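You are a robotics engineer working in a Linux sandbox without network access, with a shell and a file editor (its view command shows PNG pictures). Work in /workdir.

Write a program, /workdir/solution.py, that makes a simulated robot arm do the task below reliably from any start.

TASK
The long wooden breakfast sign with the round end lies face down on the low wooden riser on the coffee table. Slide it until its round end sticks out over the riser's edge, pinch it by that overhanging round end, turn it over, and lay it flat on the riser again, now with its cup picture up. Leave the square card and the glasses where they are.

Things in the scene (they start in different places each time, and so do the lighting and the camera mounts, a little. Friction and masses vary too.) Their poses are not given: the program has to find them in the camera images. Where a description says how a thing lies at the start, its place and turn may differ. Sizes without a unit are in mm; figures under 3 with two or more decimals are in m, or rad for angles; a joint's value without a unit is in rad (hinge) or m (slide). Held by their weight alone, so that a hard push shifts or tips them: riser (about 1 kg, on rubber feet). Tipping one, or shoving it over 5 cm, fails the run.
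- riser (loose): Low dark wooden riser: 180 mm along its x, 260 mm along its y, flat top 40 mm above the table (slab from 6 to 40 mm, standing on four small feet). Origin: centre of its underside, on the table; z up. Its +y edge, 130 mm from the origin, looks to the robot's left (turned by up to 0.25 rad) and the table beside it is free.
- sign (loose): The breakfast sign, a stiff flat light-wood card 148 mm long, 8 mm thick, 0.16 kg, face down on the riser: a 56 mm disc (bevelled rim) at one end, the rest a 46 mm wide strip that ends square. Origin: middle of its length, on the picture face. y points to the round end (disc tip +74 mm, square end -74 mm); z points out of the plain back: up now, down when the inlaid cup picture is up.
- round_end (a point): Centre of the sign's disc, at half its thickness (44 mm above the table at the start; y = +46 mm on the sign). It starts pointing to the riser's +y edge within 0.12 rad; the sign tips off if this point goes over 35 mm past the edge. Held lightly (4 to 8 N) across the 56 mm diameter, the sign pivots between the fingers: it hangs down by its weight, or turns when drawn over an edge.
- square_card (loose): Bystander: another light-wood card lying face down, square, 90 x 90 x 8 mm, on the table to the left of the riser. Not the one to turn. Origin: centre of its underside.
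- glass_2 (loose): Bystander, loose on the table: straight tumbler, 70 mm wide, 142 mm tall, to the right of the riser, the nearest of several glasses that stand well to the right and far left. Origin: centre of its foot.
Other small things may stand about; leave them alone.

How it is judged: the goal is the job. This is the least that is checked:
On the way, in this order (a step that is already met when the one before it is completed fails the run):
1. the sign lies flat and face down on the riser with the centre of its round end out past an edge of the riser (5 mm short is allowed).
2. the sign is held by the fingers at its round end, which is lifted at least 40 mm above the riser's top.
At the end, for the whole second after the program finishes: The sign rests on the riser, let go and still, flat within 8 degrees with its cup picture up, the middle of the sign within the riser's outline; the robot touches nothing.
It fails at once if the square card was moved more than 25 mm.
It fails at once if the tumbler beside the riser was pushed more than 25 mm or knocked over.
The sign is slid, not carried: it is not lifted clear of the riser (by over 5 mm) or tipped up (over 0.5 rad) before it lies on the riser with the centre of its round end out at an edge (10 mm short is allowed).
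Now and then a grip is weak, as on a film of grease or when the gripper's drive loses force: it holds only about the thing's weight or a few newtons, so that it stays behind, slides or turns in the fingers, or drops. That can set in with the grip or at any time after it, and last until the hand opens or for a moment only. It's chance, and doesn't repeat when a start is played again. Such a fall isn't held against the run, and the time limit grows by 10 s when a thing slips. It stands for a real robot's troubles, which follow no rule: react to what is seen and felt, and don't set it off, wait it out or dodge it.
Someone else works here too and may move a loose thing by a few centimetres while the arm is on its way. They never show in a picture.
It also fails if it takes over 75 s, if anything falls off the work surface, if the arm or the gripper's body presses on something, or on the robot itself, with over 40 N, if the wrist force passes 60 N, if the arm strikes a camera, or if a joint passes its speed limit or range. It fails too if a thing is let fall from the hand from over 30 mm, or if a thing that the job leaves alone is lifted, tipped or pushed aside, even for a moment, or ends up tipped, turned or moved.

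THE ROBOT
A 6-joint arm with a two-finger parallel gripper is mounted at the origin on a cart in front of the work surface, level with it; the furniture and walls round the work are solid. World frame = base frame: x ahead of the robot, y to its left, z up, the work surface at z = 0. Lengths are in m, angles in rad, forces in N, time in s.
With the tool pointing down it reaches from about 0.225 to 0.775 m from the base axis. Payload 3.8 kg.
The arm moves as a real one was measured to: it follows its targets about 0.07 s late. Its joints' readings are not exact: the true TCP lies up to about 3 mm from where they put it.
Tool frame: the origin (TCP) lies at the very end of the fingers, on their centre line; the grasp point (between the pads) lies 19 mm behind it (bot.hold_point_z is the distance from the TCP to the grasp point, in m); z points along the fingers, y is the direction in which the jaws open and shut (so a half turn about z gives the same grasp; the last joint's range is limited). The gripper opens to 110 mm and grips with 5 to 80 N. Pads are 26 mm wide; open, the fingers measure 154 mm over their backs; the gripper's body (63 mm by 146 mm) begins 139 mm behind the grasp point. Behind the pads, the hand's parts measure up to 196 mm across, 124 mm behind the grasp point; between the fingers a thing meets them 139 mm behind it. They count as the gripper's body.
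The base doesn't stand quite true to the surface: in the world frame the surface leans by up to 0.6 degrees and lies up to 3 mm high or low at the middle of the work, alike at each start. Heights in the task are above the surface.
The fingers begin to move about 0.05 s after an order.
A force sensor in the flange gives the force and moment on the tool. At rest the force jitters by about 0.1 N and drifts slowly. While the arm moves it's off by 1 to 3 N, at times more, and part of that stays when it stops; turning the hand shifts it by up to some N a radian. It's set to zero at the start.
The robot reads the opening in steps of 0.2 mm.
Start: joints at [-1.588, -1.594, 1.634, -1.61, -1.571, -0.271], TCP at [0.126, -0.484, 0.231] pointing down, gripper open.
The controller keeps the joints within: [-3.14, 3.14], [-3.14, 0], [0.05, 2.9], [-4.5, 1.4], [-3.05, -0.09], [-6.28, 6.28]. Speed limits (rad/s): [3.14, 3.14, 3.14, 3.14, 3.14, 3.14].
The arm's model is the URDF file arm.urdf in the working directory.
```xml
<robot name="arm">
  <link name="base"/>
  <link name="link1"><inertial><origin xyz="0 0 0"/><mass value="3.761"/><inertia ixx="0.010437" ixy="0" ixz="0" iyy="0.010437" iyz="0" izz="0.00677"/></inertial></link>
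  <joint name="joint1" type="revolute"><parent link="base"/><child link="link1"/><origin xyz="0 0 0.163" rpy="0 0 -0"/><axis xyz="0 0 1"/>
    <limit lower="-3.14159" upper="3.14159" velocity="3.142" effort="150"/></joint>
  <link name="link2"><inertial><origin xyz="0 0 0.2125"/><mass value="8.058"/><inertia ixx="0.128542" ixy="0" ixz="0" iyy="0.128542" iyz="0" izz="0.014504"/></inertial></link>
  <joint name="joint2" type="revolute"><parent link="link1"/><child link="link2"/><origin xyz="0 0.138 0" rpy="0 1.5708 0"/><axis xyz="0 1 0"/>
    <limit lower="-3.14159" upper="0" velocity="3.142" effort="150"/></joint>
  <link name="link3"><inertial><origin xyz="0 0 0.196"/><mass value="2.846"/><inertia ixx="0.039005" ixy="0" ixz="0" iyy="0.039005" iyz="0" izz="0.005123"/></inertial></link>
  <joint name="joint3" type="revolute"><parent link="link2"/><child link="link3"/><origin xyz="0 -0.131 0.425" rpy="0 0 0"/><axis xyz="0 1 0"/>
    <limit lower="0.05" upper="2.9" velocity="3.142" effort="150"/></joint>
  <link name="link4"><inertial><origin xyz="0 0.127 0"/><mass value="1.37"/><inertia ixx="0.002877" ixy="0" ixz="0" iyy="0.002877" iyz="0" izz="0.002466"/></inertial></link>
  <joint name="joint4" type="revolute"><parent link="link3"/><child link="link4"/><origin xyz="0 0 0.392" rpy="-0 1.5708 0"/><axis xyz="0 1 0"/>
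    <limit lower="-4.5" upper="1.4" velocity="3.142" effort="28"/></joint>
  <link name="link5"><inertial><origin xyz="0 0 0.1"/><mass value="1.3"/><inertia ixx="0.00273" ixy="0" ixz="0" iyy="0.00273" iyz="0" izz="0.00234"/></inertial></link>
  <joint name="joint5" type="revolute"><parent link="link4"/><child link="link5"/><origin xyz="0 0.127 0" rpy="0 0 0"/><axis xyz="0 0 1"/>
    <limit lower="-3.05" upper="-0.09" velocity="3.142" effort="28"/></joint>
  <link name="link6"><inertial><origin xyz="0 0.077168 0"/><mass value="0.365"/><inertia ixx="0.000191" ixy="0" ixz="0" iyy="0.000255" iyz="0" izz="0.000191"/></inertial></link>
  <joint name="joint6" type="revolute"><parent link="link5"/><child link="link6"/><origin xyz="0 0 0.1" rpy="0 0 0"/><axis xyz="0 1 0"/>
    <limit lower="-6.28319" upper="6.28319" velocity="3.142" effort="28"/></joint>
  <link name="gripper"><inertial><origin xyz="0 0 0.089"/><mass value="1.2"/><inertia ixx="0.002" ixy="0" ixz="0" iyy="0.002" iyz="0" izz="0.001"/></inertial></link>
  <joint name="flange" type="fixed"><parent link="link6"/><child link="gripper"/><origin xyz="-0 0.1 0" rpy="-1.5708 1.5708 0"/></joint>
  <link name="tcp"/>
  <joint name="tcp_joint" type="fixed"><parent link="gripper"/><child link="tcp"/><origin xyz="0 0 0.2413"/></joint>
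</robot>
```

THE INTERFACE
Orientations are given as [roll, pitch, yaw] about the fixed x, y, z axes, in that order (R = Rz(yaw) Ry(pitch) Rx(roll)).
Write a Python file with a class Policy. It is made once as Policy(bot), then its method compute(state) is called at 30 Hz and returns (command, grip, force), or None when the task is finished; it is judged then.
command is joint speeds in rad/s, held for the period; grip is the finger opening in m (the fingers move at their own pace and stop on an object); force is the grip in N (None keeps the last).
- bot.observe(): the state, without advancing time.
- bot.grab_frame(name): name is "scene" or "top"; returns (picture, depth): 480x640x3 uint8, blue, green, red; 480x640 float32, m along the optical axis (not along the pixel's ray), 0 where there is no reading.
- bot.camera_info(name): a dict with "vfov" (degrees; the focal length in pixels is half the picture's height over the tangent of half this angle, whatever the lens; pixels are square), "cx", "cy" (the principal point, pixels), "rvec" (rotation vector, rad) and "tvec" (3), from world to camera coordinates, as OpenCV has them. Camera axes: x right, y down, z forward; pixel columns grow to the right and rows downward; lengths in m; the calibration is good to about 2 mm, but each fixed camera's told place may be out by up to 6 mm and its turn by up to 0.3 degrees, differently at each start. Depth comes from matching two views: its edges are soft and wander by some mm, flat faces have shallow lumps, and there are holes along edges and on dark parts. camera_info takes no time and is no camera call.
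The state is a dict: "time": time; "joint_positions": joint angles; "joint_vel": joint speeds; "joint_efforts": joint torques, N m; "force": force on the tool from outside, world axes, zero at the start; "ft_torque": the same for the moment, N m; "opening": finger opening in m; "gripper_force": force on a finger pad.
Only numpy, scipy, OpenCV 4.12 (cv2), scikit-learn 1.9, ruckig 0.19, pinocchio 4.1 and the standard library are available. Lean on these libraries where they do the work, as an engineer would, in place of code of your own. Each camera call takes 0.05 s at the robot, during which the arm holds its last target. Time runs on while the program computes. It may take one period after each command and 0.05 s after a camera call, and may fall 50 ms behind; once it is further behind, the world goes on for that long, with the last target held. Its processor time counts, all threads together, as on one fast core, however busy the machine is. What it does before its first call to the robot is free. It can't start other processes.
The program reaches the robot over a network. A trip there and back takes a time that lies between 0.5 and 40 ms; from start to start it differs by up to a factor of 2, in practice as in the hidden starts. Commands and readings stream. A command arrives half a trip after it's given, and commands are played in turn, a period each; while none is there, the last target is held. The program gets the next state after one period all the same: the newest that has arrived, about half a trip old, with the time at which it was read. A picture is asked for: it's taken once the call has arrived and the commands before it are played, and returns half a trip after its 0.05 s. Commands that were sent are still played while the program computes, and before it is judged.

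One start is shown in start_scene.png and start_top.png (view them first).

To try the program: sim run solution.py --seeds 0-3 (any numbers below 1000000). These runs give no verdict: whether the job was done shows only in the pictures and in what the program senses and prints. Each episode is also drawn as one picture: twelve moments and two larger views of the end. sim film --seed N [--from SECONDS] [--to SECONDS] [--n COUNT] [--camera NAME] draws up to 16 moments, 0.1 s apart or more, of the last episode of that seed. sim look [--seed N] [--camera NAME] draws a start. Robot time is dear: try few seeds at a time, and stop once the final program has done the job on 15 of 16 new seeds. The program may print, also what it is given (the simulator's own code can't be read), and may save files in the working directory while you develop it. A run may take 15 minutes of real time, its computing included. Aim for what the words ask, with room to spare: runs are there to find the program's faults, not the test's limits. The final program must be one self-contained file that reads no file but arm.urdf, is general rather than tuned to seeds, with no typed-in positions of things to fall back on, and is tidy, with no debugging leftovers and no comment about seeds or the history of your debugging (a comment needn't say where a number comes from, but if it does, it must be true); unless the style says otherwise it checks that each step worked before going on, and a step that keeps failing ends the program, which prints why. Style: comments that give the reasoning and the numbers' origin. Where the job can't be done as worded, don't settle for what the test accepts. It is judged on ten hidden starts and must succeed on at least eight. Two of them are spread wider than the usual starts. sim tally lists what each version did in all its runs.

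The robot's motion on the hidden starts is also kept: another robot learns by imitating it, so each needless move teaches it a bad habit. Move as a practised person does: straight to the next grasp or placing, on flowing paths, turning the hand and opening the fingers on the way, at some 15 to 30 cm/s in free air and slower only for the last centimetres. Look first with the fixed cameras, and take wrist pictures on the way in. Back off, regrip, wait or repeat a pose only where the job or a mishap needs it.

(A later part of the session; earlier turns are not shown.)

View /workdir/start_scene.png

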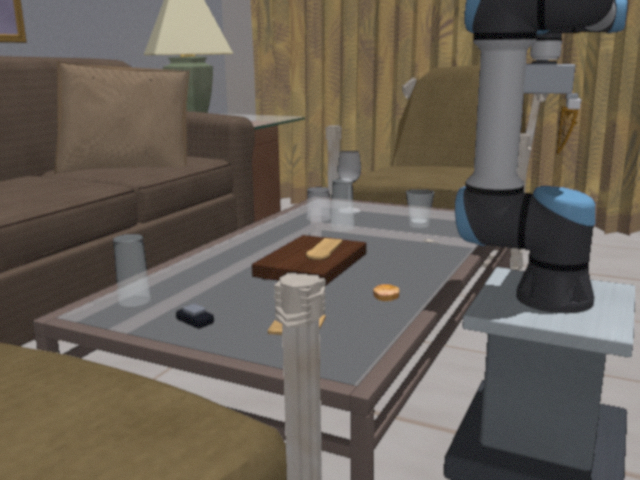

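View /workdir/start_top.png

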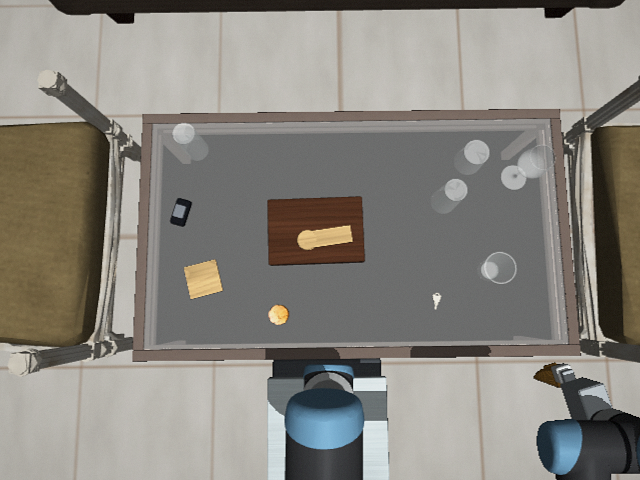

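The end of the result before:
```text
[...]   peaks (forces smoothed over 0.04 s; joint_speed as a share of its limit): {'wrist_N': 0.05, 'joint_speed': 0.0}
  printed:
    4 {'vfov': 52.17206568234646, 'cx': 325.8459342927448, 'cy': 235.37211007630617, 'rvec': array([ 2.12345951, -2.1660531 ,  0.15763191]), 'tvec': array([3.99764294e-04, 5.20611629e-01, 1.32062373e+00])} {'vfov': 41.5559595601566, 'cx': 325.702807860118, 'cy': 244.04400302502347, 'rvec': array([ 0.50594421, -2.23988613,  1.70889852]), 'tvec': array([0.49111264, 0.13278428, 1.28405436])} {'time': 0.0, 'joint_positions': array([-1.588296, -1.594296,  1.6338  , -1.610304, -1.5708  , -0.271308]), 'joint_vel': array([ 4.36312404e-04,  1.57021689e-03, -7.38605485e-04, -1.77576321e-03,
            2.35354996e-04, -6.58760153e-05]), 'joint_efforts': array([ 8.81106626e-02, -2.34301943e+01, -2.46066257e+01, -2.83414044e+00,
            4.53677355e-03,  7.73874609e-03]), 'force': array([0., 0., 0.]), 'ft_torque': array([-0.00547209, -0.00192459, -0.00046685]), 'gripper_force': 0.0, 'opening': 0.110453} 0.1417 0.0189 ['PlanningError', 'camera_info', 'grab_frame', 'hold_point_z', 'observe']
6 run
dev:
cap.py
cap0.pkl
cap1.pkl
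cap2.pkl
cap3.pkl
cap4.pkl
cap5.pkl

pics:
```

```bash
cd /workdir; cat > dev/v.py <<'E'
import pickle,cv2,numpy as np
rows=[];rows2=[]
for k in range(6):
    d=pickle.load(open(f'dev/cap{k}.pkl','rb'))
    im,dp=d['top']; i=d['top_info']
    R=cv2.Rodrigues(i['rvec'])[0]; C=-R.T@i['tvec']; f=240/np.tan(np.radians(i['vfov']/2))
    i2=d['scene_info'];print(C,R[2],f,-cv2.Rodrigues(i2['rvec'])[0].T@i2['tvec'])
    v,u=np.mgrid[:480,:640]
    P=np.stack([(u-i['cx'])/f*dp,(v-i['cy'])/f*dp,dp],-1)@R+C
    z=P[...,2]; zi=cv2.applyColorMap(np.clip((z+.02)/.08*255,0,255).astype(np.uint8),cv2.COLORMAP_JET); zi[dp==0]=0
    rows.append(np.hstack([im[100:370,120:590],zi[100:370,120:590]]))
    rows2.append(d['scene'][0][170:400,60:500])
cv2.imwrite('dev/a.png',np.vstack([np.hstack(rows[i:i+2]) for i in (0,2,4)]))
cv2.imwrite('dev/b.png',np.vstack([np.hstack(rows2[i:i+2]) for i in (0,2,4)]))
cv2.imwrite('dev/c.png',cv2.resize(np.hstack([rows[0][60:200,110:290],rows[0][60:200,580:760]]),None,fx=5,fy=5,interpolation=cv2.INTER_NEAREST))
E
python dev/v.py
```

View /workdir/dev/a.png

View /workdir/dev/b.png

View /workdir/dev/c.png

```text
[ 0.33104007 -0.01436829  1.38484938] [ 0.13513001  0.00583426 -0.9908107 ] 490.2033840019395 [-0.09799104  1.26819587  0.47641152]
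[ 0.34461561 -0.00675485  1.35593161] [ 0.11465998 -0.00354421 -0.99339847] 490.2033840019395 [-0.07718639  1.28689898  0.47043608]
[0.34486314 0.0039219  1.36044698] [ 0.13906132  0.00137439 -0.99028282] 490.2033840019395 [-0.09337151  1.26852231  0.46779581]
[ 0.34626333 -0.01477865  1.37968456] [ 0.12199562  0.00570803 -0.99251423] 490.2033840019395 [-0.08841559  1.27985891  0.48066093]
[ 0.32136558 -0.00844562  1.38265559] [ 0.14654516 -0.00109841 -0.98920337] 490.2033840019395 [-0.08646194  1.29617812  0.4691114 ]
[ 0.34678768 -0.00853763  1.35251234] [ 0.1409039  -0.00589171 -0.99000575] 490.2033840019395 [-0.08186689  1.29063329  0.49212762]
```

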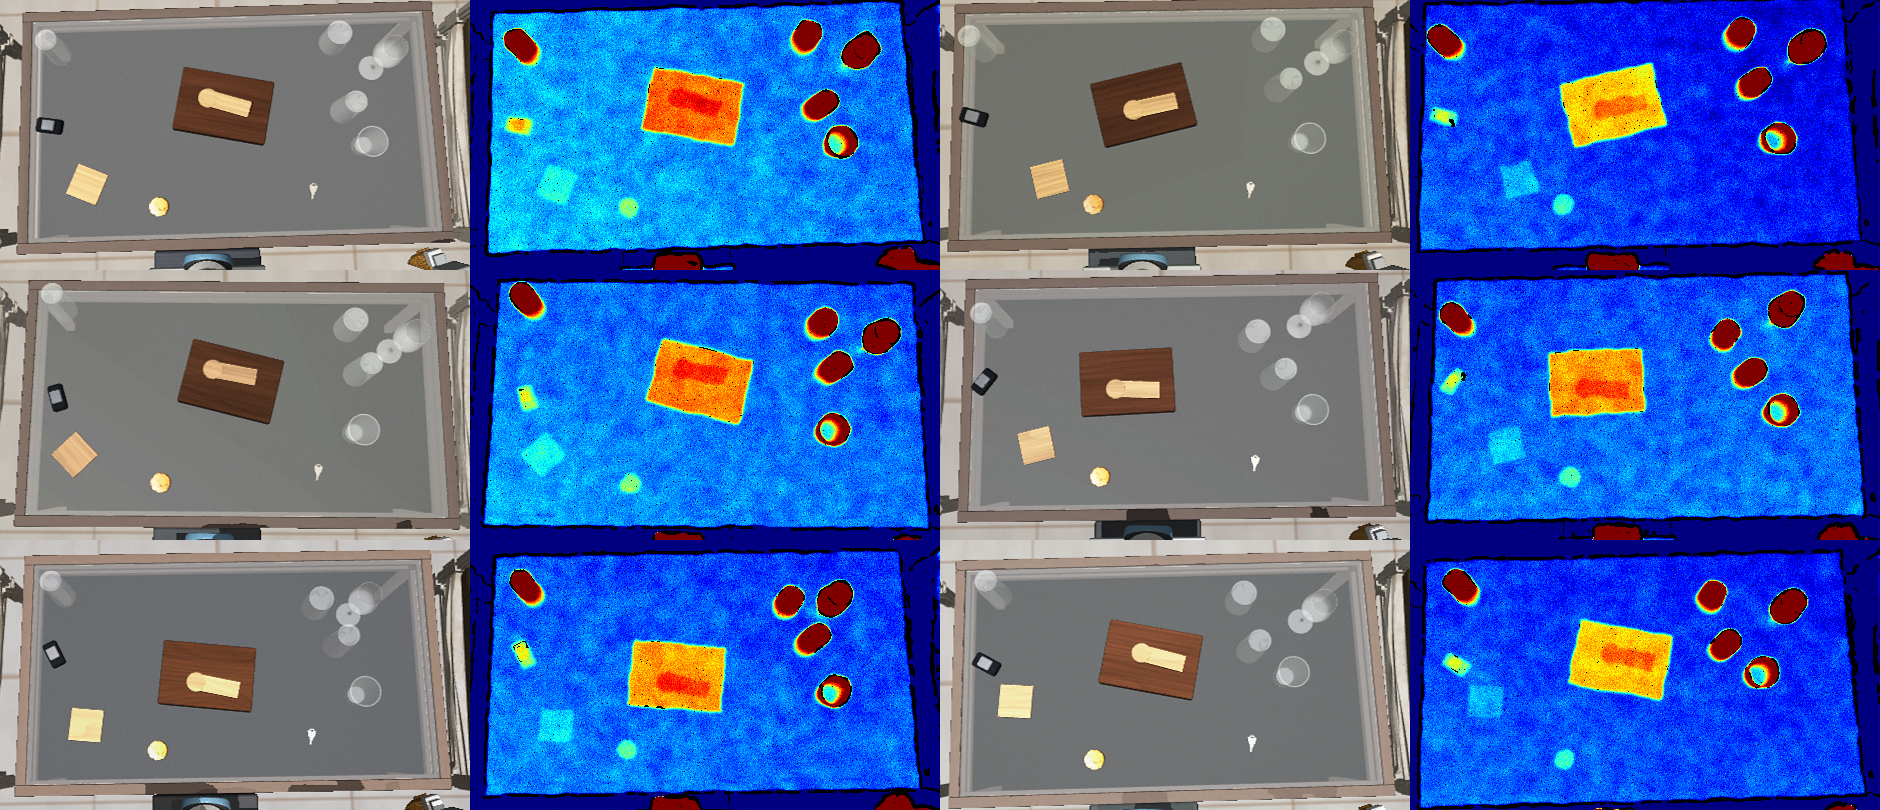

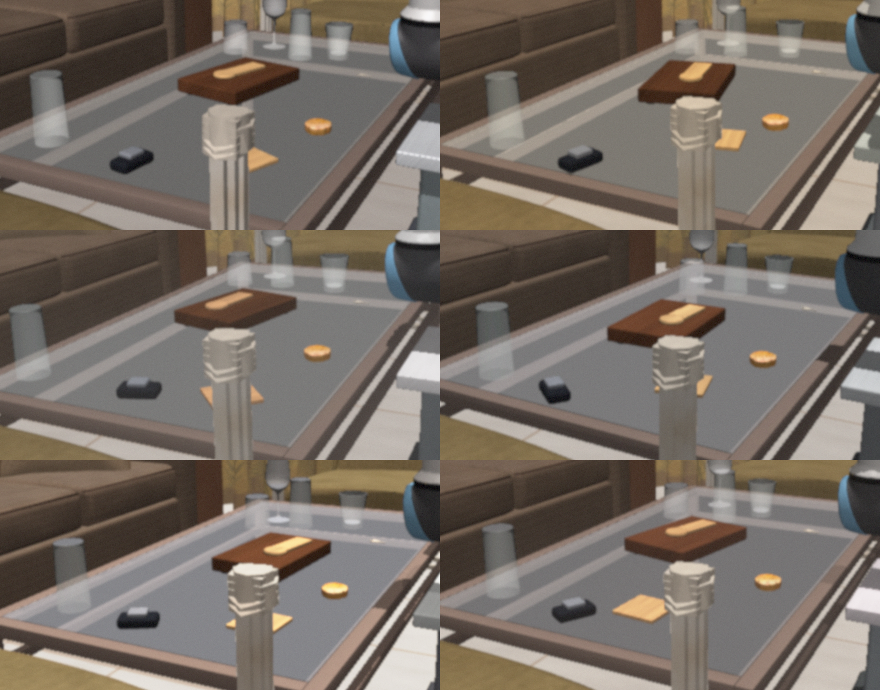

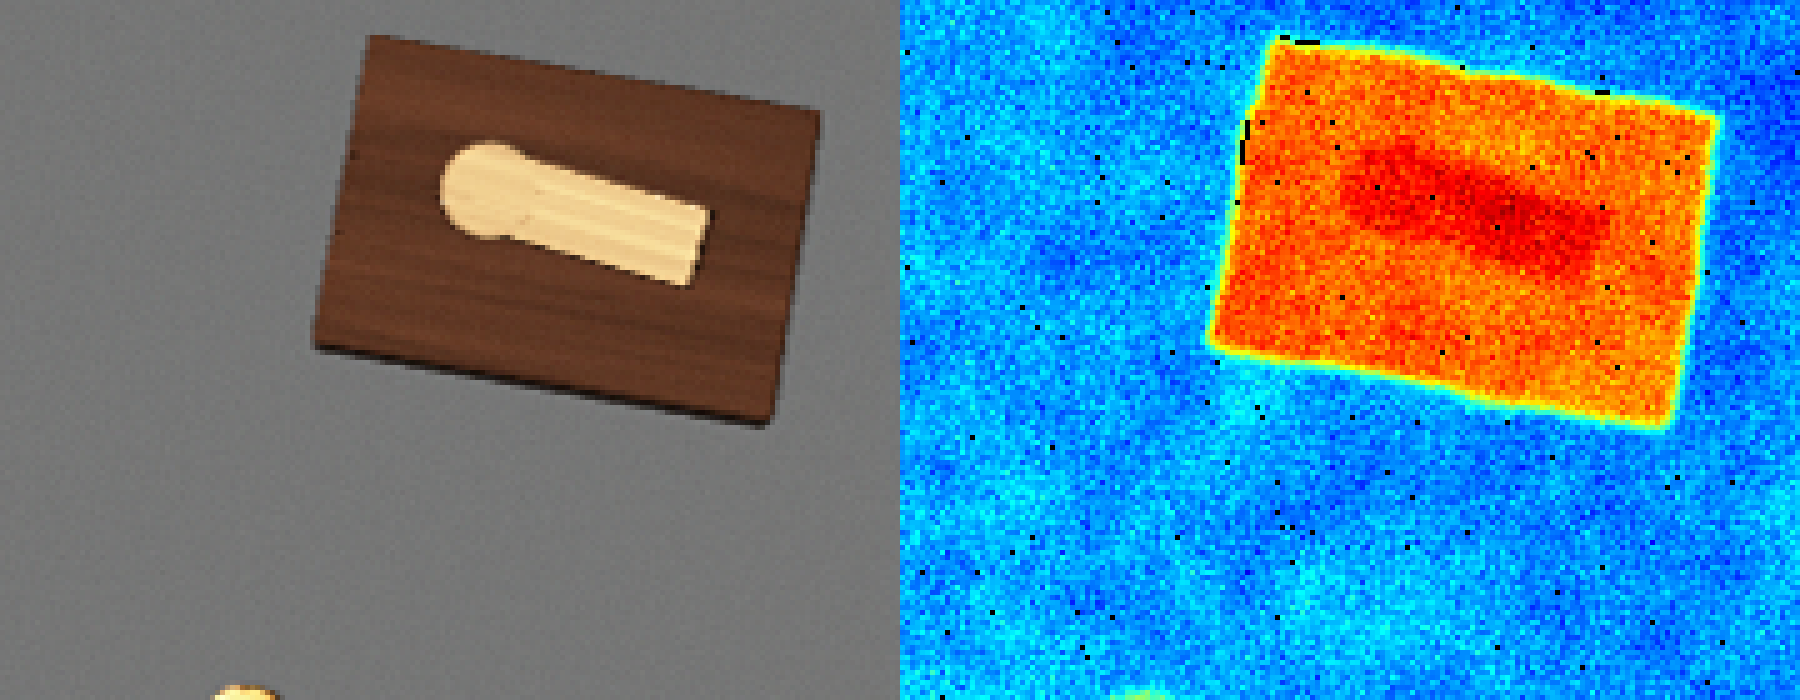

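```bash
cd /workdir; cat > dev/probe.py <<'E'
import numpy as np, pickle, os, cv2, pinocchio as pin
DT=1/30
class Policy:
    def __init__(s,bot):
        s.bot=bot; s.m=pin.buildModelFromUrdf('arm.urdf'); s.d=s.m.createData(); s.f=s.m.getFrameId('tcp')
        s.g=s.run(); s.log=[]; s.pics=[]; s.grip=.11; s.force=10; s.tag=''
    def fk(s,q):
        pin.framesForwardKinematics(s.m,s.d,q); return s.d.oMf[s.f].copy()
    def step(s,p):
        c,n=np.cos(p[3]),np.sin(p[3]); R=np.array([[-n,c,0],[c,n,0],[0,0,-1.]])
        q=s.q.copy()
        for _ in range(3):
            T=s.fk(q); e=np.r_[p[:3]-T.translation,pin.log3(R@T.rotation.T)]
            q+=np.linalg.solve(pin.computeFrameJacobian(s.m,s.d,q,s.f,pin.LOCAL_WORLD_ALIGNED),e)
        v=(q-s.q)/DT; s.q=q; s.p=np.array(p); return v,s.grip,s.force
    def move(s,p,T):
        a=s.p.copy(); n=int(T/DT)
        for i in range(1,n+1):
            u=i/n; yield s.step(a+(np.array(p)-a)*(10*u**3-15*u**4+6*u**5))
    def pic(s,t):
        s.pics.append((t,s.st,s.p,s.bot.grab_frame('top'),s.bot.grab_frame('scene')))
    def run(s):
        s.q=s.st['joint_positions'].copy(); T=s.fk(s.q); print(T)
        y=T.rotation[:,1]; s.p=np.r_[T.translation,np.arctan2(y[1],y[0])]; print(s.p)
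        s.pic('start'); im,dp=s.pics[0][3]; i=s.bot.camera_info('top')
        R=cv2.Rodrigues(i['rvec'])[0]; C=-R.T@i['tvec']; f=240/np.tan(np.radians(i['vfov']/2))
        v,u=np.mgrid[:480,:640]; ray=np.stack([(u-i['cx'])/f,(v-i['cy'])/f,np.ones(u.shape)],-1)@R
        z=ray[...,2]*dp+C[2]; m=((z>.03)&(z<.06)&(im[...,2]>170)&(im[...,2].astype(int)-im[...,0]>45)).astype(np.uint8)
        n,l,stt,_=cv2.connectedComponentsWithStats(m); k=1+stt[1:,4].argmax(); r=ray[l==k]; P=(C+r*((.048-C[2])/r[:,2:]))[:,:2]
        c=P.mean(0); a=np.linalg.svd(P-c,full_matrices=False)[2][0]; a*=np.sign(a[1]); print(c,a)
        yaw=np.arctan2(-a[0],a[1]); yaw+=np.pi*round((s.p[3]-yaw)/np.pi)
        g=c-.055*a
        s.tag='go'; yield from s.move([*g,.2,yaw],2.5); s.grip=.085
        yield from s.move([*g,.075,yaw],1); yield from s.move(s.p,.3); s.pic('hover')
        s.tag='touch'; f0=s.st['force'].copy()
        while s.st['force'][2]-f0[2]<4 and s.p[2]>.03: yield s.step(s.p-[0,0,.02*DT,0])
        zc=s.fk(s.st['joint_positions']).translation[2]; print('zc',zc,s.p)
        yield from s.move(s.p,.2)
        yield from s.move([*g,zc+.002,yaw],.3)
        s.tag='close'; s.grip=0.; yield from s.move(s.p,1.); s.pic('grip')
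        s.tag='slide'; yield from s.move(s.p+[*(a*.08),0,0],1); yield from s.move(s.p,.2); s.pic('slid')
        s.grip=.085; yield from s.move(s.p,.4)
        yield from s.move(s.p+[*(a*.097),0,0],.8); yield from s.move(s.p,.2);s.pic('disc')
        yield from s.move(s.p+[0,0,.1,0],.8)
        s.tag='show'; yield from s.move([.35,.45,.30,yaw],2.); yield from s.move(s.p,.2); s.pic('show')
        yield from s.move([.35,.45,.30,yaw+1.3],1.); yield from s.move(s.p,.2); s.pic('show2')
    def compute(s,st):
        s.st=st; r=next(s.g,None); s.log.append((s.tag,st,s.p.copy(),s.fk(st['joint_positions']).translation))
        if r is None: pickle.dump((s.log,s.pics,s.bot.camera_info('top'),s.bot.camera_info('scene')),open('/workdir/dev/probe.pkl','wb'))
        return r
E
sim run dev/probe.py --seeds 0; ls pics
```

```text
seed 0: ran (16.38 s)
  peaks (forces smoothed over 0.04 s; joint_speed as a share of its limit): {'wrist_N': 19.88, 'joint_speed': 0.76}
  printed:
      R =
       -0.251077     0.967967 -5.27794e-08
        0.967967     0.251077  4.65922e-06
     4.52322e-06  1.11873e-06           -1
      p = 0.125544 -0.48398 0.231099
    
    [ 0.12554398 -0.48398032  0.23109935  0.25379265]
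    [ 0.62102315 -0.05830092] [0.18891602 0.98199325]
    zc 0.03830763656275343 [ 0.61063277 -0.11231054  0.03633333 -0.19005817]
seed 0 drawn, picture: /workdir/pics/film_7_0.png
1 run
film_7_0.png
```

View /workdir/pics/film_7_0.png

```bash
cd /workdir; cat > dev/v2.py <<'E'
import pickle,cv2,numpy as np
np.set_printoptions(precision=4,suppress=True,linewidth=200)
log,pics,it,isc=pickle.load(open('dev/probe.pkl','rb'))
for i,(t,st,p,m) in enumerate(log):
    if (t in('touch',) and p[2]<.046) or t=='close' or (t=='slide' and i%2==0) or i%15==0: print(t,round(st['time'],3),p[:3],(m-p[:3])*1000,st['force'].round(1),round(st['opening'],4),round(st['gripper_force'],1))
r=lambda a,f:cv2.resize(a,None,fx=f,fy=f,interpolation=cv2.INTER_CUBIC)
cv2.imwrite('dev/a.png',np.vstack([np.hstack([r(p[3][0][110:270,240:400],3) for p in pics[1:5]]),np.hstack([r(p[4][0][130:290,200:360],3) for p in pics[1:5]])]))
cv2.imwrite('dev/b.png',r(np.hstack([p[4][0][:300,200:600] for p in pics[5:]]),2))
E
python dev/v2.py
```

View /workdir/dev/a.png

View /workdir/dev/b.png

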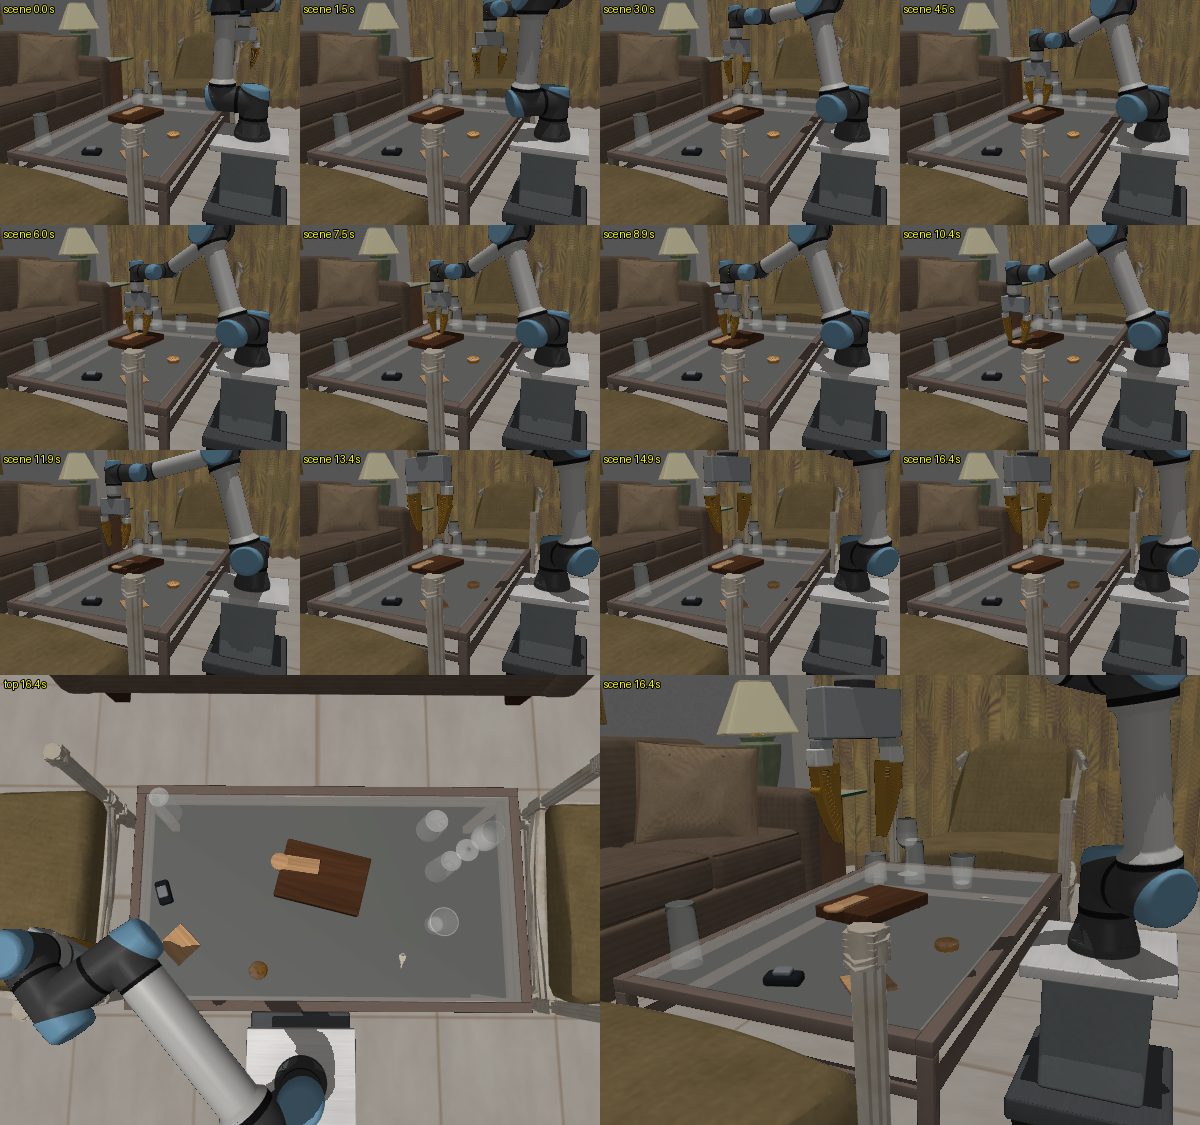

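```text
go 0.0 [ 0.1256 -0.484   0.2311] [-0.0113 -0.0086  0.0007] [0. 0. 0.] 0.1105 0.0
go 0.642 [ 0.1589 -0.4585  0.229 ] [-16.6818 -12.7901   1.0001] [-1.2  0.3  0.4] 0.11 0.0
go 1.142 [ 0.2908 -0.3573  0.2205] [-40.3251 -31.2067   2.6147] [0.3 0.1 0.1] 0.11 0.0
go 1.642 [ 0.4677 -0.2218  0.2092] [-42.1646 -32.6705   2.8515] [ 2.4 -0.3  2.2] 0.11 0.0
go 2.142 [ 0.5873 -0.1302  0.2015] [-20.2563 -15.5289   1.2829] [2.1 0.4 0.1] 0.11 0.0
go 2.642 [ 0.6106 -0.1123  0.2   ] [-0.2759 -0.1774  0.0002] [ 2.8 -0.9 -0.3] 0.11 0.0
go 3.142 [ 0.6106 -0.1123  0.1297] [ 0.2387 -0.0887 28.555 ] [ 2.6 -1.1  0.9] 0.0851 0.0
go 3.642 [ 0.6106 -0.1123  0.075 ] [-0.1986  0.0766  0.8826] [ 2.4 -1.4 -1.2] 0.0851 0.0
touch 4.292 [ 0.6106 -0.1123  0.0703] [ 0.025  -0.0064  2.5169] [ 2.5 -1.  -0. ] 0.0851 0.0
touch 4.792 [ 0.6106 -0.1123  0.0603] [0.0003 0.0084 2.4794] [ 2.4 -1.2  0. ] 0.0851 0.0
touch 5.292 [ 0.6106 -0.1123  0.0503] [0.0018 0.0034 2.4781] [ 2.7 -1.3  0.3] 0.0851 0.0
touch 5.525 [ 0.6106 -0.1123  0.0457] [-0.0014  0.0047  2.4722] [ 2.6 -1.4  0.4] 0.0851 0.0
touch 5.558 [ 0.6106 -0.1123  0.045 ] [0.0049 0.002  2.4833] [ 2.8 -1.1  0.5] 0.0851 0.0
touch 5.592 [ 0.6106 -0.1123  0.0443] [0.0034 0.0027 2.4819] [ 2.  -0.9  0.2] 0.0851 0.0
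touch 5.625 [ 0.6106 -0.1123  0.0437] [0.0016 0.0034 2.4778] [ 2.3 -0.7  0.2] 0.0851 0.0
touch 5.658 [ 0.6106 -0.1123  0.043 ] [0.004  0.0024 2.4824] [ 2.9 -0.9  0.2] 0.0851 0.0
touch 5.692 [ 0.6106 -0.1123  0.0423] [0.002  0.0077 2.4787] [ 2.6 -1.2  0.5] 0.0851 0.0
touch 5.725 [ 0.6106 -0.1123  0.0417] [-0.0041  0.0058  2.4753] [ 3.1 -1.5  0.6] 0.0851 0.0
touch 5.758 [ 0.6106 -0.1123  0.041 ] [0.     0.0041 2.4788] [ 2.8 -1.3  0.3] 0.0851 0.0
touch 5.792 [ 0.6106 -0.1123  0.0403] [0.0019 0.0033 2.4752] [ 2.8 -1.5  0.6] 0.0851 0.0
touch 5.825 [ 0.6106 -0.1123  0.0397] [0.0005 0.0039 2.4779] [ 2.7 -1.2  0.2] 0.0851 0.0
touch 5.858 [ 0.6106 -0.1123  0.039 ] [0.0006 0.0039 2.4749] [ 2.8 -0.9  0.3] 0.0851 0.0
touch 5.892 [ 0.6106 -0.1123  0.0383] [0.0044 0.0101 2.4835] [ 2.6 -1.4  0.5] 0.0851 0.0
touch 5.925 [ 0.6106 -0.1123  0.0377] [-0.0037  0.0057  2.4725] [ 3.  -1.1  0.6] 0.0851 0.0
touch 5.958 [ 0.6106 -0.1123  0.037 ] [0.0014 0.0035 2.4797] [ 2.8 -1.   0.1] 0.0851 0.0
touch 5.992 [ 0.6106 -0.1123  0.0363] [0.0095 0.0001 2.4884] [ 2.8 -0.4  2.8] 0.0851 1.5
touch 6.025 [ 0.6106 -0.1123  0.0363] [ 0.095  -0.0449  1.9743] [ 1.5 -0.2  8.1] 0.0851 3.9
touch 6.058 [ 0.6106 -0.1123  0.0363] [ 0.2025 -0.0957  1.5746] [-0.4  0.4 13.8] 0.0851 6.8
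touch 6.092 [ 0.6106 -0.1123  0.0363] [ 0.2897 -0.13    1.2925] [-2.1  1.  18.4] 0.0851 9.4
touch 6.125 [ 0.6106 -0.1123  0.0363] [ 0.3442 -0.1461  1.2215] [-3.2  1.4 19.8] 0.0851 9.9
touch 6.158 [ 0.6106 -0.1123  0.0363] [ 0.3606 -0.1461  1.236 ] [-3.3  1.5 19.5] 0.0851 9.7
touch 6.192 [ 0.6106 -0.1123  0.0363] [ 0.372  -0.1475  1.2665] [-3.3  1.3 18.7] 0.0851 9.5
touch 6.225 [ 0.6106 -0.1123  0.0364] [ 0.3679 -0.1457  1.236 ] [-3.3  1.2 18.5] 0.0851 9.4
touch 6.258 [ 0.6106 -0.1123  0.0366] [ 0.3657 -0.1493  0.9813] [-3.2  1.4 18.6] 0.0851 9.3
touch 6.292 [ 0.6106 -0.1123  0.0372] [ 0.3685 -0.1504  0.4654] [-3.2  1.  18.4] 0.0851 9.2
touch 6.325 [ 0.6106 -0.1123  0.0379] [ 0.3589 -0.134  -0.2499] [-2.9  0.9 17.9] 0.0851 8.9
touch 6.358 [ 0.6106 -0.1123  0.0387] [ 0.3026 -0.1182 -0.9566] [-2.2  0.9 15.6] 0.0851 7.9
touch 6.392 [ 0.6106 -0.1123  0.0395] [ 0.2651 -0.1014 -1.4647] [-1.   0.2 11.8] 0.0851 6.0
touch 6.425 [ 0.6106 -0.1123  0.04  ] [ 0.203  -0.0697 -1.6367] [ 0.3 -0.3  6.6] 0.0851 3.5
touch 6.458 [ 0.6106 -0.1123  0.0403] [ 0.1408 -0.0504 -1.4372] [ 1.5 -0.7  2.9] 0.0851 1.6
touch 6.492 [ 0.6106 -0.1123  0.0403] [ 0.078  -0.014  -1.0061] [ 2.2 -0.8 -0. ] 0.0851 0.1
close 6.525 [ 0.6106 -0.1123  0.0403] [ 0.0618 -0.0062 -0.5514] [ 2.3 -1.3 -0.1] 0.0851 0.0
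close 6.558 [ 0.6106 -0.1123  0.0403] [ 0.0623 -0.0187 -0.2014] [ 2.3 -1.5 -0. ] 0.0851 0.0
close 6.592 [ 0.6106 -0.1123  0.0403] [ 0.0778 -0.0208  0.002 ] [ 2.6 -0.9 -0.1] 0.0851 0.0
close 6.625 [ 0.6106 -0.1123  0.0403] [ 0.072  -0.0184  0.0665] [ 2.3 -1.   0.1] 0.082 0.0
close 6.658 [ 0.6106 -0.1123  0.0403] [ 0.0619 -0.022   0.064 ] [ 2.7 -0.8  0.1] 0.0733 0.0
close 6.692 [ 0.6106 -0.1123  0.0403] [ 0.0266 -0.0071  0.046 ] [ 2.6 -0.9 -0. ] 0.0621 0.0
close 6.725 [ 0.6106 -0.1123  0.0403] [-0.0411 -0.0052  0.0135] [ 2.5 -1.  -0.3] 0.0495 0.0
close 6.758 [ 0.6106 -0.1123  0.0403] [-0.0151  0.0149 -0.0023] [ 2.4 -0.7  0.1] 0.0443 10.0
close 6.792 [ 0.6106 -0.1123  0.0403] [-0.008   0.0198  0.0031] [ 2.5 -0.8 -0.1] 0.0443 9.9
close 6.825 [ 0.6106 -0.1123  0.0403] [-0.007   0.0115 -0.003 ] [ 2.5 -0.7  0. ] 0.0443 9.9
close 6.858 [ 0.6106 -0.1123  0.0403] [-0.0094  0.0204 -0.0042] [ 2.  -0.8 -0.1] 0.0443 9.9
close 6.892 [ 0.6106 -0.1123  0.0403] [-0.0107  0.0131 -0.0042] [ 2.4 -1.   0.3] 0.0443 9.9
close 6.925 [ 0.6106 -0.1123  0.0403] [-0.0094  0.0125  0.0031] [ 2.3 -0.6 -0.3] 0.0443 9.9
close 6.958 [ 0.6106 -0.1123  0.0403] [-0.0107  0.0131 -0.0042] [ 2.3 -0.7 -0.2] 0.0443 9.9
close 6.992 [ 0.6106 -0.1123  0.0403] [-0.0094  0.0204 -0.0042] [ 2.6 -0.7  0. ] 0.0443 9.9
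close 7.025 [ 0.6106 -0.1123  0.0403] [-0.0094  0.0204 -0.0042] [ 2.5 -0.7 -0.2] 0.0443 9.9
close 7.058 [ 0.6106 -0.1123  0.0403] [-0.0094  0.0204 -0.0042] [ 2.5 -0.8 -0.1] 0.0443 9.9
close 7.092 [ 0.6106 -0.1123  0.0403] [-0.0094  0.0204 -0.0042] [ 2.2 -0.7 -0.2] 0.0443 9.9
close 7.125 [ 0.6106 -0.1123  0.0403] [-0.0094  0.0125  0.0031] [ 2.3 -1.1 -0.1] 0.0443 9.9
close 7.158 [ 0.6106 -0.1123  0.0403] [-0.0094  0.0204 -0.0042] [ 2.4 -0.7 -0. ] 0.0443 9.9
close 7.192 [ 0.6106 -0.1123  0.0403] [-0.0107  0.0131 -0.0042] [ 2.5 -0.8  0. ] 0.0443 9.9
close 7.225 [ 0.6106 -0.1123  0.0403] [-0.0094  0.0204 -0.0042] [ 2.3 -0.8 -0. ] 0.0443 9.9
close 7.258 [ 0.6106 -0.1123  0.0403] [-0.0107  0.0131 -0.0042] [ 2.2 -0.9 -0. ] 0.0443 9.9
close 7.292 [ 0.6106 -0.1123  0.0403] [-0.0094  0.0204 -0.0042] [ 2.2 -0.5 -0.2] 0.0443 9.9
close 7.325 [ 0.6106 -0.1123  0.0403] [-0.0107  0.0131 -0.0042] [ 2.5 -0.7  0. ] 0.0443 9.9
close 7.358 [ 0.6106 -0.1123  0.0403] [-0.0094  0.0204 -0.0042] [ 2.5 -0.9 -0.2] 0.0443 9.9
close 7.392 [ 0.6106 -0.1123  0.0403] [-0.0107  0.0131 -0.0042] [ 2.3 -0.9 -0. ] 0.0443 9.9
close 7.425 [ 0.6106 -0.1123  0.0403] [-0.0094  0.0204 -0.0042] [ 2.3 -0.8 -0.3] 0.0443 9.9
close 7.458 [ 0.6106 -0.1123  0.0403] [-0.0107  0.0131 -0.0042] [ 2.2 -0.8  0.1] 0.0443 9.9
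close 7.492 [ 0.6106 -0.1123  0.0403] [-0.0107  0.0131 -0.0042] [ 2.3 -0.8 -0.1] 0.0443 9.9
slide 7.708 [ 0.6107 -0.1121  0.0403] [-0.0485 -0.1903  0.0031] [ 2.3 -0.9 -0. ] 0.0443 9.9
slide 7.775 [ 0.6109 -0.1108  0.0403] [-0.2952 -1.4763 -0.003 ] [ 2.3 -1.1 -0.1] 0.0443 9.9
slide 7.842 [ 0.6115 -0.1078  0.0403] [-0.8084 -4.1752 -0.0032] [ 2.5 -1.9  0. ] 0.0443 9.9
slide 7.908 [ 0.6125 -0.1027  0.0403] [-1.4667 -7.6575  0.0001] [ 2.3 -1.8  0.3] 0.0443 9.9
slide 7.942 [ 0.6131 -0.0995  0.0403] [-1.8041 -9.4814  0.0107] [ 2.1 -2.2  0.3] 0.0443 9.9
slide 7.975 [ 0.6138 -0.0958  0.0403] [ -2.1399 -11.2685   0.0133] [ 1.8 -2.8 -0.1] 0.0443 9.9
slide 8.042 [ 0.6154 -0.0874  0.0403] [ -2.7503 -14.4562   0.0086] [ 2.2 -2.2 -0. ] 0.0443 9.9
slide 8.108 [ 0.6172 -0.0779  0.0403] [ -3.1852 -16.8056   0.0221] [ 2.4 -2.6  0.7] 0.0443 9.9
slide 8.175 [ 0.6191 -0.0681  0.0403] [ -3.4021 -18.0318   0.0387] [ 1.7 -1.7  0.5] 0.0443 9.9
slide 8.242 [ 0.6209 -0.0587  0.0403] [ -3.3928 -17.993    0.0499] [ 2.5 -2.   0.9] 0.0443 9.9
slide 8.308 [ 0.6226 -0.0502  0.0403] [ -3.1555 -16.7137   0.0601] [ 2.2 -2.2  0.5] 0.0443 9.9
slide 8.375 [ 0.6239 -0.0433  0.0403] [ -2.6828 -14.325    0.0764] [ 2.2 -2.4  0.4] 0.0443 9.9
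slide 8.442 [ 0.6249 -0.0383  0.0403] [ -2.0608 -11.1207   0.09  ] [ 1.9 -1.7  0.8] 0.0443 9.9
slide 8.508 [ 0.6255 -0.0353  0.0403] [-1.3725 -7.5096  0.1013] [ 2.4 -0.1  0.7] 0.0443 9.9
slide 8.575 [ 0.6257 -0.034   0.0403] [-0.7091 -4.0598  0.1082] [ 2.6 -1.6  0.3] 0.0443 9.9
slide 8.642 [ 0.6257 -0.0338  0.0403] [-0.1922 -1.4607  0.1228] [ 2.3 -2.1  0.9] 0.0443 9.9
slide 8.708 [ 0.6257 -0.0338  0.0403] [ 0.028  -0.2962  0.1214] [ 2.5 -2.1  1.3] 0.0443 9.9
slide 8.775 [ 0.6257 -0.0338  0.0403] [ 0.072  -0.0814  0.1266] [ 2.8 -2.1  1. ] 0.0443 9.9
slide 8.842 [ 0.6257 -0.0338  0.0403] [ 0.0753 -0.0857  0.1277] [ 2.4 -1.9  1.2] 0.0443 9.9
slide 9.058 [ 0.6257 -0.0338  0.0403] [ 0.0693 -0.0933  0.1211] [ 2.4 -1.6  1.1] 0.0443 9.9
slide 9.092 [ 0.6257 -0.0338  0.0403] [ 0.0693 -0.0933  0.1211] [ 2.2 -1.6  1.3] 0.0443 9.9
slide 9.125 [ 0.6257 -0.0338  0.0403] [ 0.0612 -0.0783  0.1071] [ 2.7 -1.2  0.4] 0.0473 0.0
slide 9.192 [ 0.6257 -0.0338  0.0403] [ 0.0091 -0.0071  0.0288] [ 2.5 -1.5  0.1] 0.0671 0.0
slide 9.258 [ 0.6257 -0.0338  0.0403] [0.0018 0.0068 0.0087] [ 2.4 -1.3  0.1] 0.0805 0.0
slide 9.325 [ 0.6257 -0.0338  0.0403] [-0.0007  0.0033  0.0013] [ 2.5 -1.2  0.1] 0.084 0.0
slide 9.392 [ 0.6257 -0.0338  0.0403] [-0.0007  0.0033  0.0013] [ 2.4 -1.1  0.1] 0.0846 0.0
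slide 9.458 [ 0.6258 -0.0333  0.0403] [-0.094  -0.4814  0.0013] [ 2.6 -1.2  0.1] 0.0848 0.0
slide 9.525 [ 0.6264 -0.0304  0.0403] [-0.6375 -3.3171  0.0017] [ 2.7 -1.5 -0. ] 0.0851 0.0
slide 9.592 [ 0.6276 -0.0239  0.0403] [-1.696  -8.8644  0.0019] [ 2.8 -2.4  0.4] 0.0851 0.0
slide 9.658 [ 0.6296 -0.0138  0.0403] [ -2.9774 -15.5573  -0.0125] [ 2.7 -3.5  0.3] 0.0851 0.0
slide 9.725 [ 0.6321 -0.0007  0.0403] [ -4.1156 -21.6412  -0.0055] [ 2.1 -2.7 -0.7] 0.0851 0.0
slide 9.792 [0.6349 0.0139 0.0403] [ -4.8793 -25.7856   0.0032] [ 1.9 -1.8  0.1] 0.0851 0.0
slide 9.858 [0.6377 0.0285 0.0403] [ -5.1433 -27.2116   0.0087] [ 1.6 -2.2 -0.1] 0.0851 0.0
slide 9.925 [0.6402 0.0415 0.0403] [ -4.8466 -25.6794   0.0203] [ 2.5 -0.7 -0.9] 0.0851 0.0
slide 9.992 [0.6422 0.0516 0.0403] [ -4.0587 -21.44     0.0266] [ 1.7  0.9 -0.9] 0.0851 0.0
slide 10.058 [0.6434 0.0581 0.0403] [ -2.9232 -15.2914   0.0188] [3.3 1.1 0.1] 0.0851 0.0
slide 10.092 [0.6438 0.06   0.0403] [ -2.2844 -11.898    0.0214] [3.2 0.  0.2] 0.0851 0.0
slide 10.125 [0.644  0.061  0.0403] [-1.6727 -8.5442  0.0073] [ 3.2  0.7 -0.8] 0.0851 0.0
slide 10.192 [0.6441 0.0615 0.0403] [-0.6376 -3.0053 -0.0004] [2.6 0.8 0.2] 0.0851 0.0
slide 10.258 [0.6441 0.0615 0.0403] [-0.1457 -0.3822 -0.0167] [ 2.2 -0.5 -0.3] 0.0851 0.0
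slide 10.325 [0.6441 0.0615 0.0403] [-0.0137  0.1395 -0.0137] [ 2.6 -1.2  0.2] 0.0851 0.0
slide 10.392 [0.6441 0.0615 0.0403] [-0.0125  0.1076 -0.0165] [ 2.7 -1.4 -0.4] 0.0851 0.0
slide 10.608 [0.6441 0.0615 0.0408] [-0.0005  0.0027 -0.51  ] [ 2.5 -1.5 -0.1] 0.0851 0.0
slide 10.675 [0.6441 0.0615 0.0439] [-0.0205  0.005  -3.4842] [ 2.6 -1.3 -0.1] 0.0851 0.0
slide 10.742 [0.6441 0.0615 0.0507] [-0.1515  0.0123 -9.3624] [ 2.8 -1.6 -0.8] 0.0851 0.0
slide 10.808 [0.6441 0.0615 0.0613] [ -0.3052   0.0221 -16.4765] [ 2.1 -1.8 -1.4] 0.0851 0.0
slide 10.875 [0.6441 0.0615 0.075 ] [ -0.3657   0.029  -22.8958] [ 2.2 -1.6 -1.8] 0.0851 0.0
slide 10.942 [0.6441 0.0615 0.0903] [ -0.3057   0.0222 -27.223 ] [ 3.1 -1.7 -1.7] 0.0851 0.0
slide 11.008 [0.6441 0.0615 0.1056] [ -0.182    0.0158 -28.664 ] [ 2.6 -1.4 -0.8] 0.0851 0.0
slide 11.075 [0.6441 0.0615 0.1193] [ -0.0149   0.0044 -26.9623] [ 2.5 -0.9 -1.3] 0.0851 0.0
slide 11.142 [0.6441 0.0615 0.13  ] [  0.1365  -0.0052 -22.4383] [ 1.4 -1.1  0.8] 0.0851 0.0
slide 11.208 [0.6441 0.0615 0.1368] [  0.2544  -0.0145 -15.927 ] [2.1 0.  0.1] 0.0851 0.0
slide 11.242 [0.6441 0.0615 0.1387] [  0.3002  -0.0121 -12.3335] [ 2.5 -0.6  0.9] 0.0851 0.0
slide 11.275 [0.6441 0.0615 0.1398] [ 0.3272 -0.0193 -8.8049] [ 1.8 -1.   1.5] 0.0851 0.0
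slide 11.342 [0.6441 0.0615 0.1403] [ 0.3451 -0.0172 -2.9841] [ 2.4 -0.7  0.7] 0.0851 0.0
show 11.742 [0.627  0.084  0.1496] [ 10.5063 -14.0984  -5.9447] [ 3.8 -3.5 -0.3] 0.0851 0.0
show 12.242 [0.5244 0.2196 0.2053] [ 32.2787 -42.4106 -17.5305] [ 3.4 -0.8 -0.7] 0.0851 0.0
show 12.742 [0.398  0.3866 0.274 ] [ 27.0394 -35.3079 -14.4438] [ 1.9 -1.3  1.1] 0.0851 0.0
show 13.242 [0.3503 0.4496 0.2998] [ 3.2422 -4.2594 -1.7208] [ 2.  -0.5 -0.2] 0.0851 0.0
show 13.892 [0.35 0.45 0.3 ] [-0.0103  0.0019 -0.0016] [ 2.5 -0.9 -0.2] 0.0851 0.0
show 14.392 [0.35 0.45 0.3 ] [-0.0048  0.002  -0.0004] [-2.2 -0.6 -0.1] 0.0851 0.0
show 14.892 [0.35 0.45 0.3 ] [-0.0051  0.0022 -0.0004] [-5.3 -1.5  0.2] 0.0851 0.0
```

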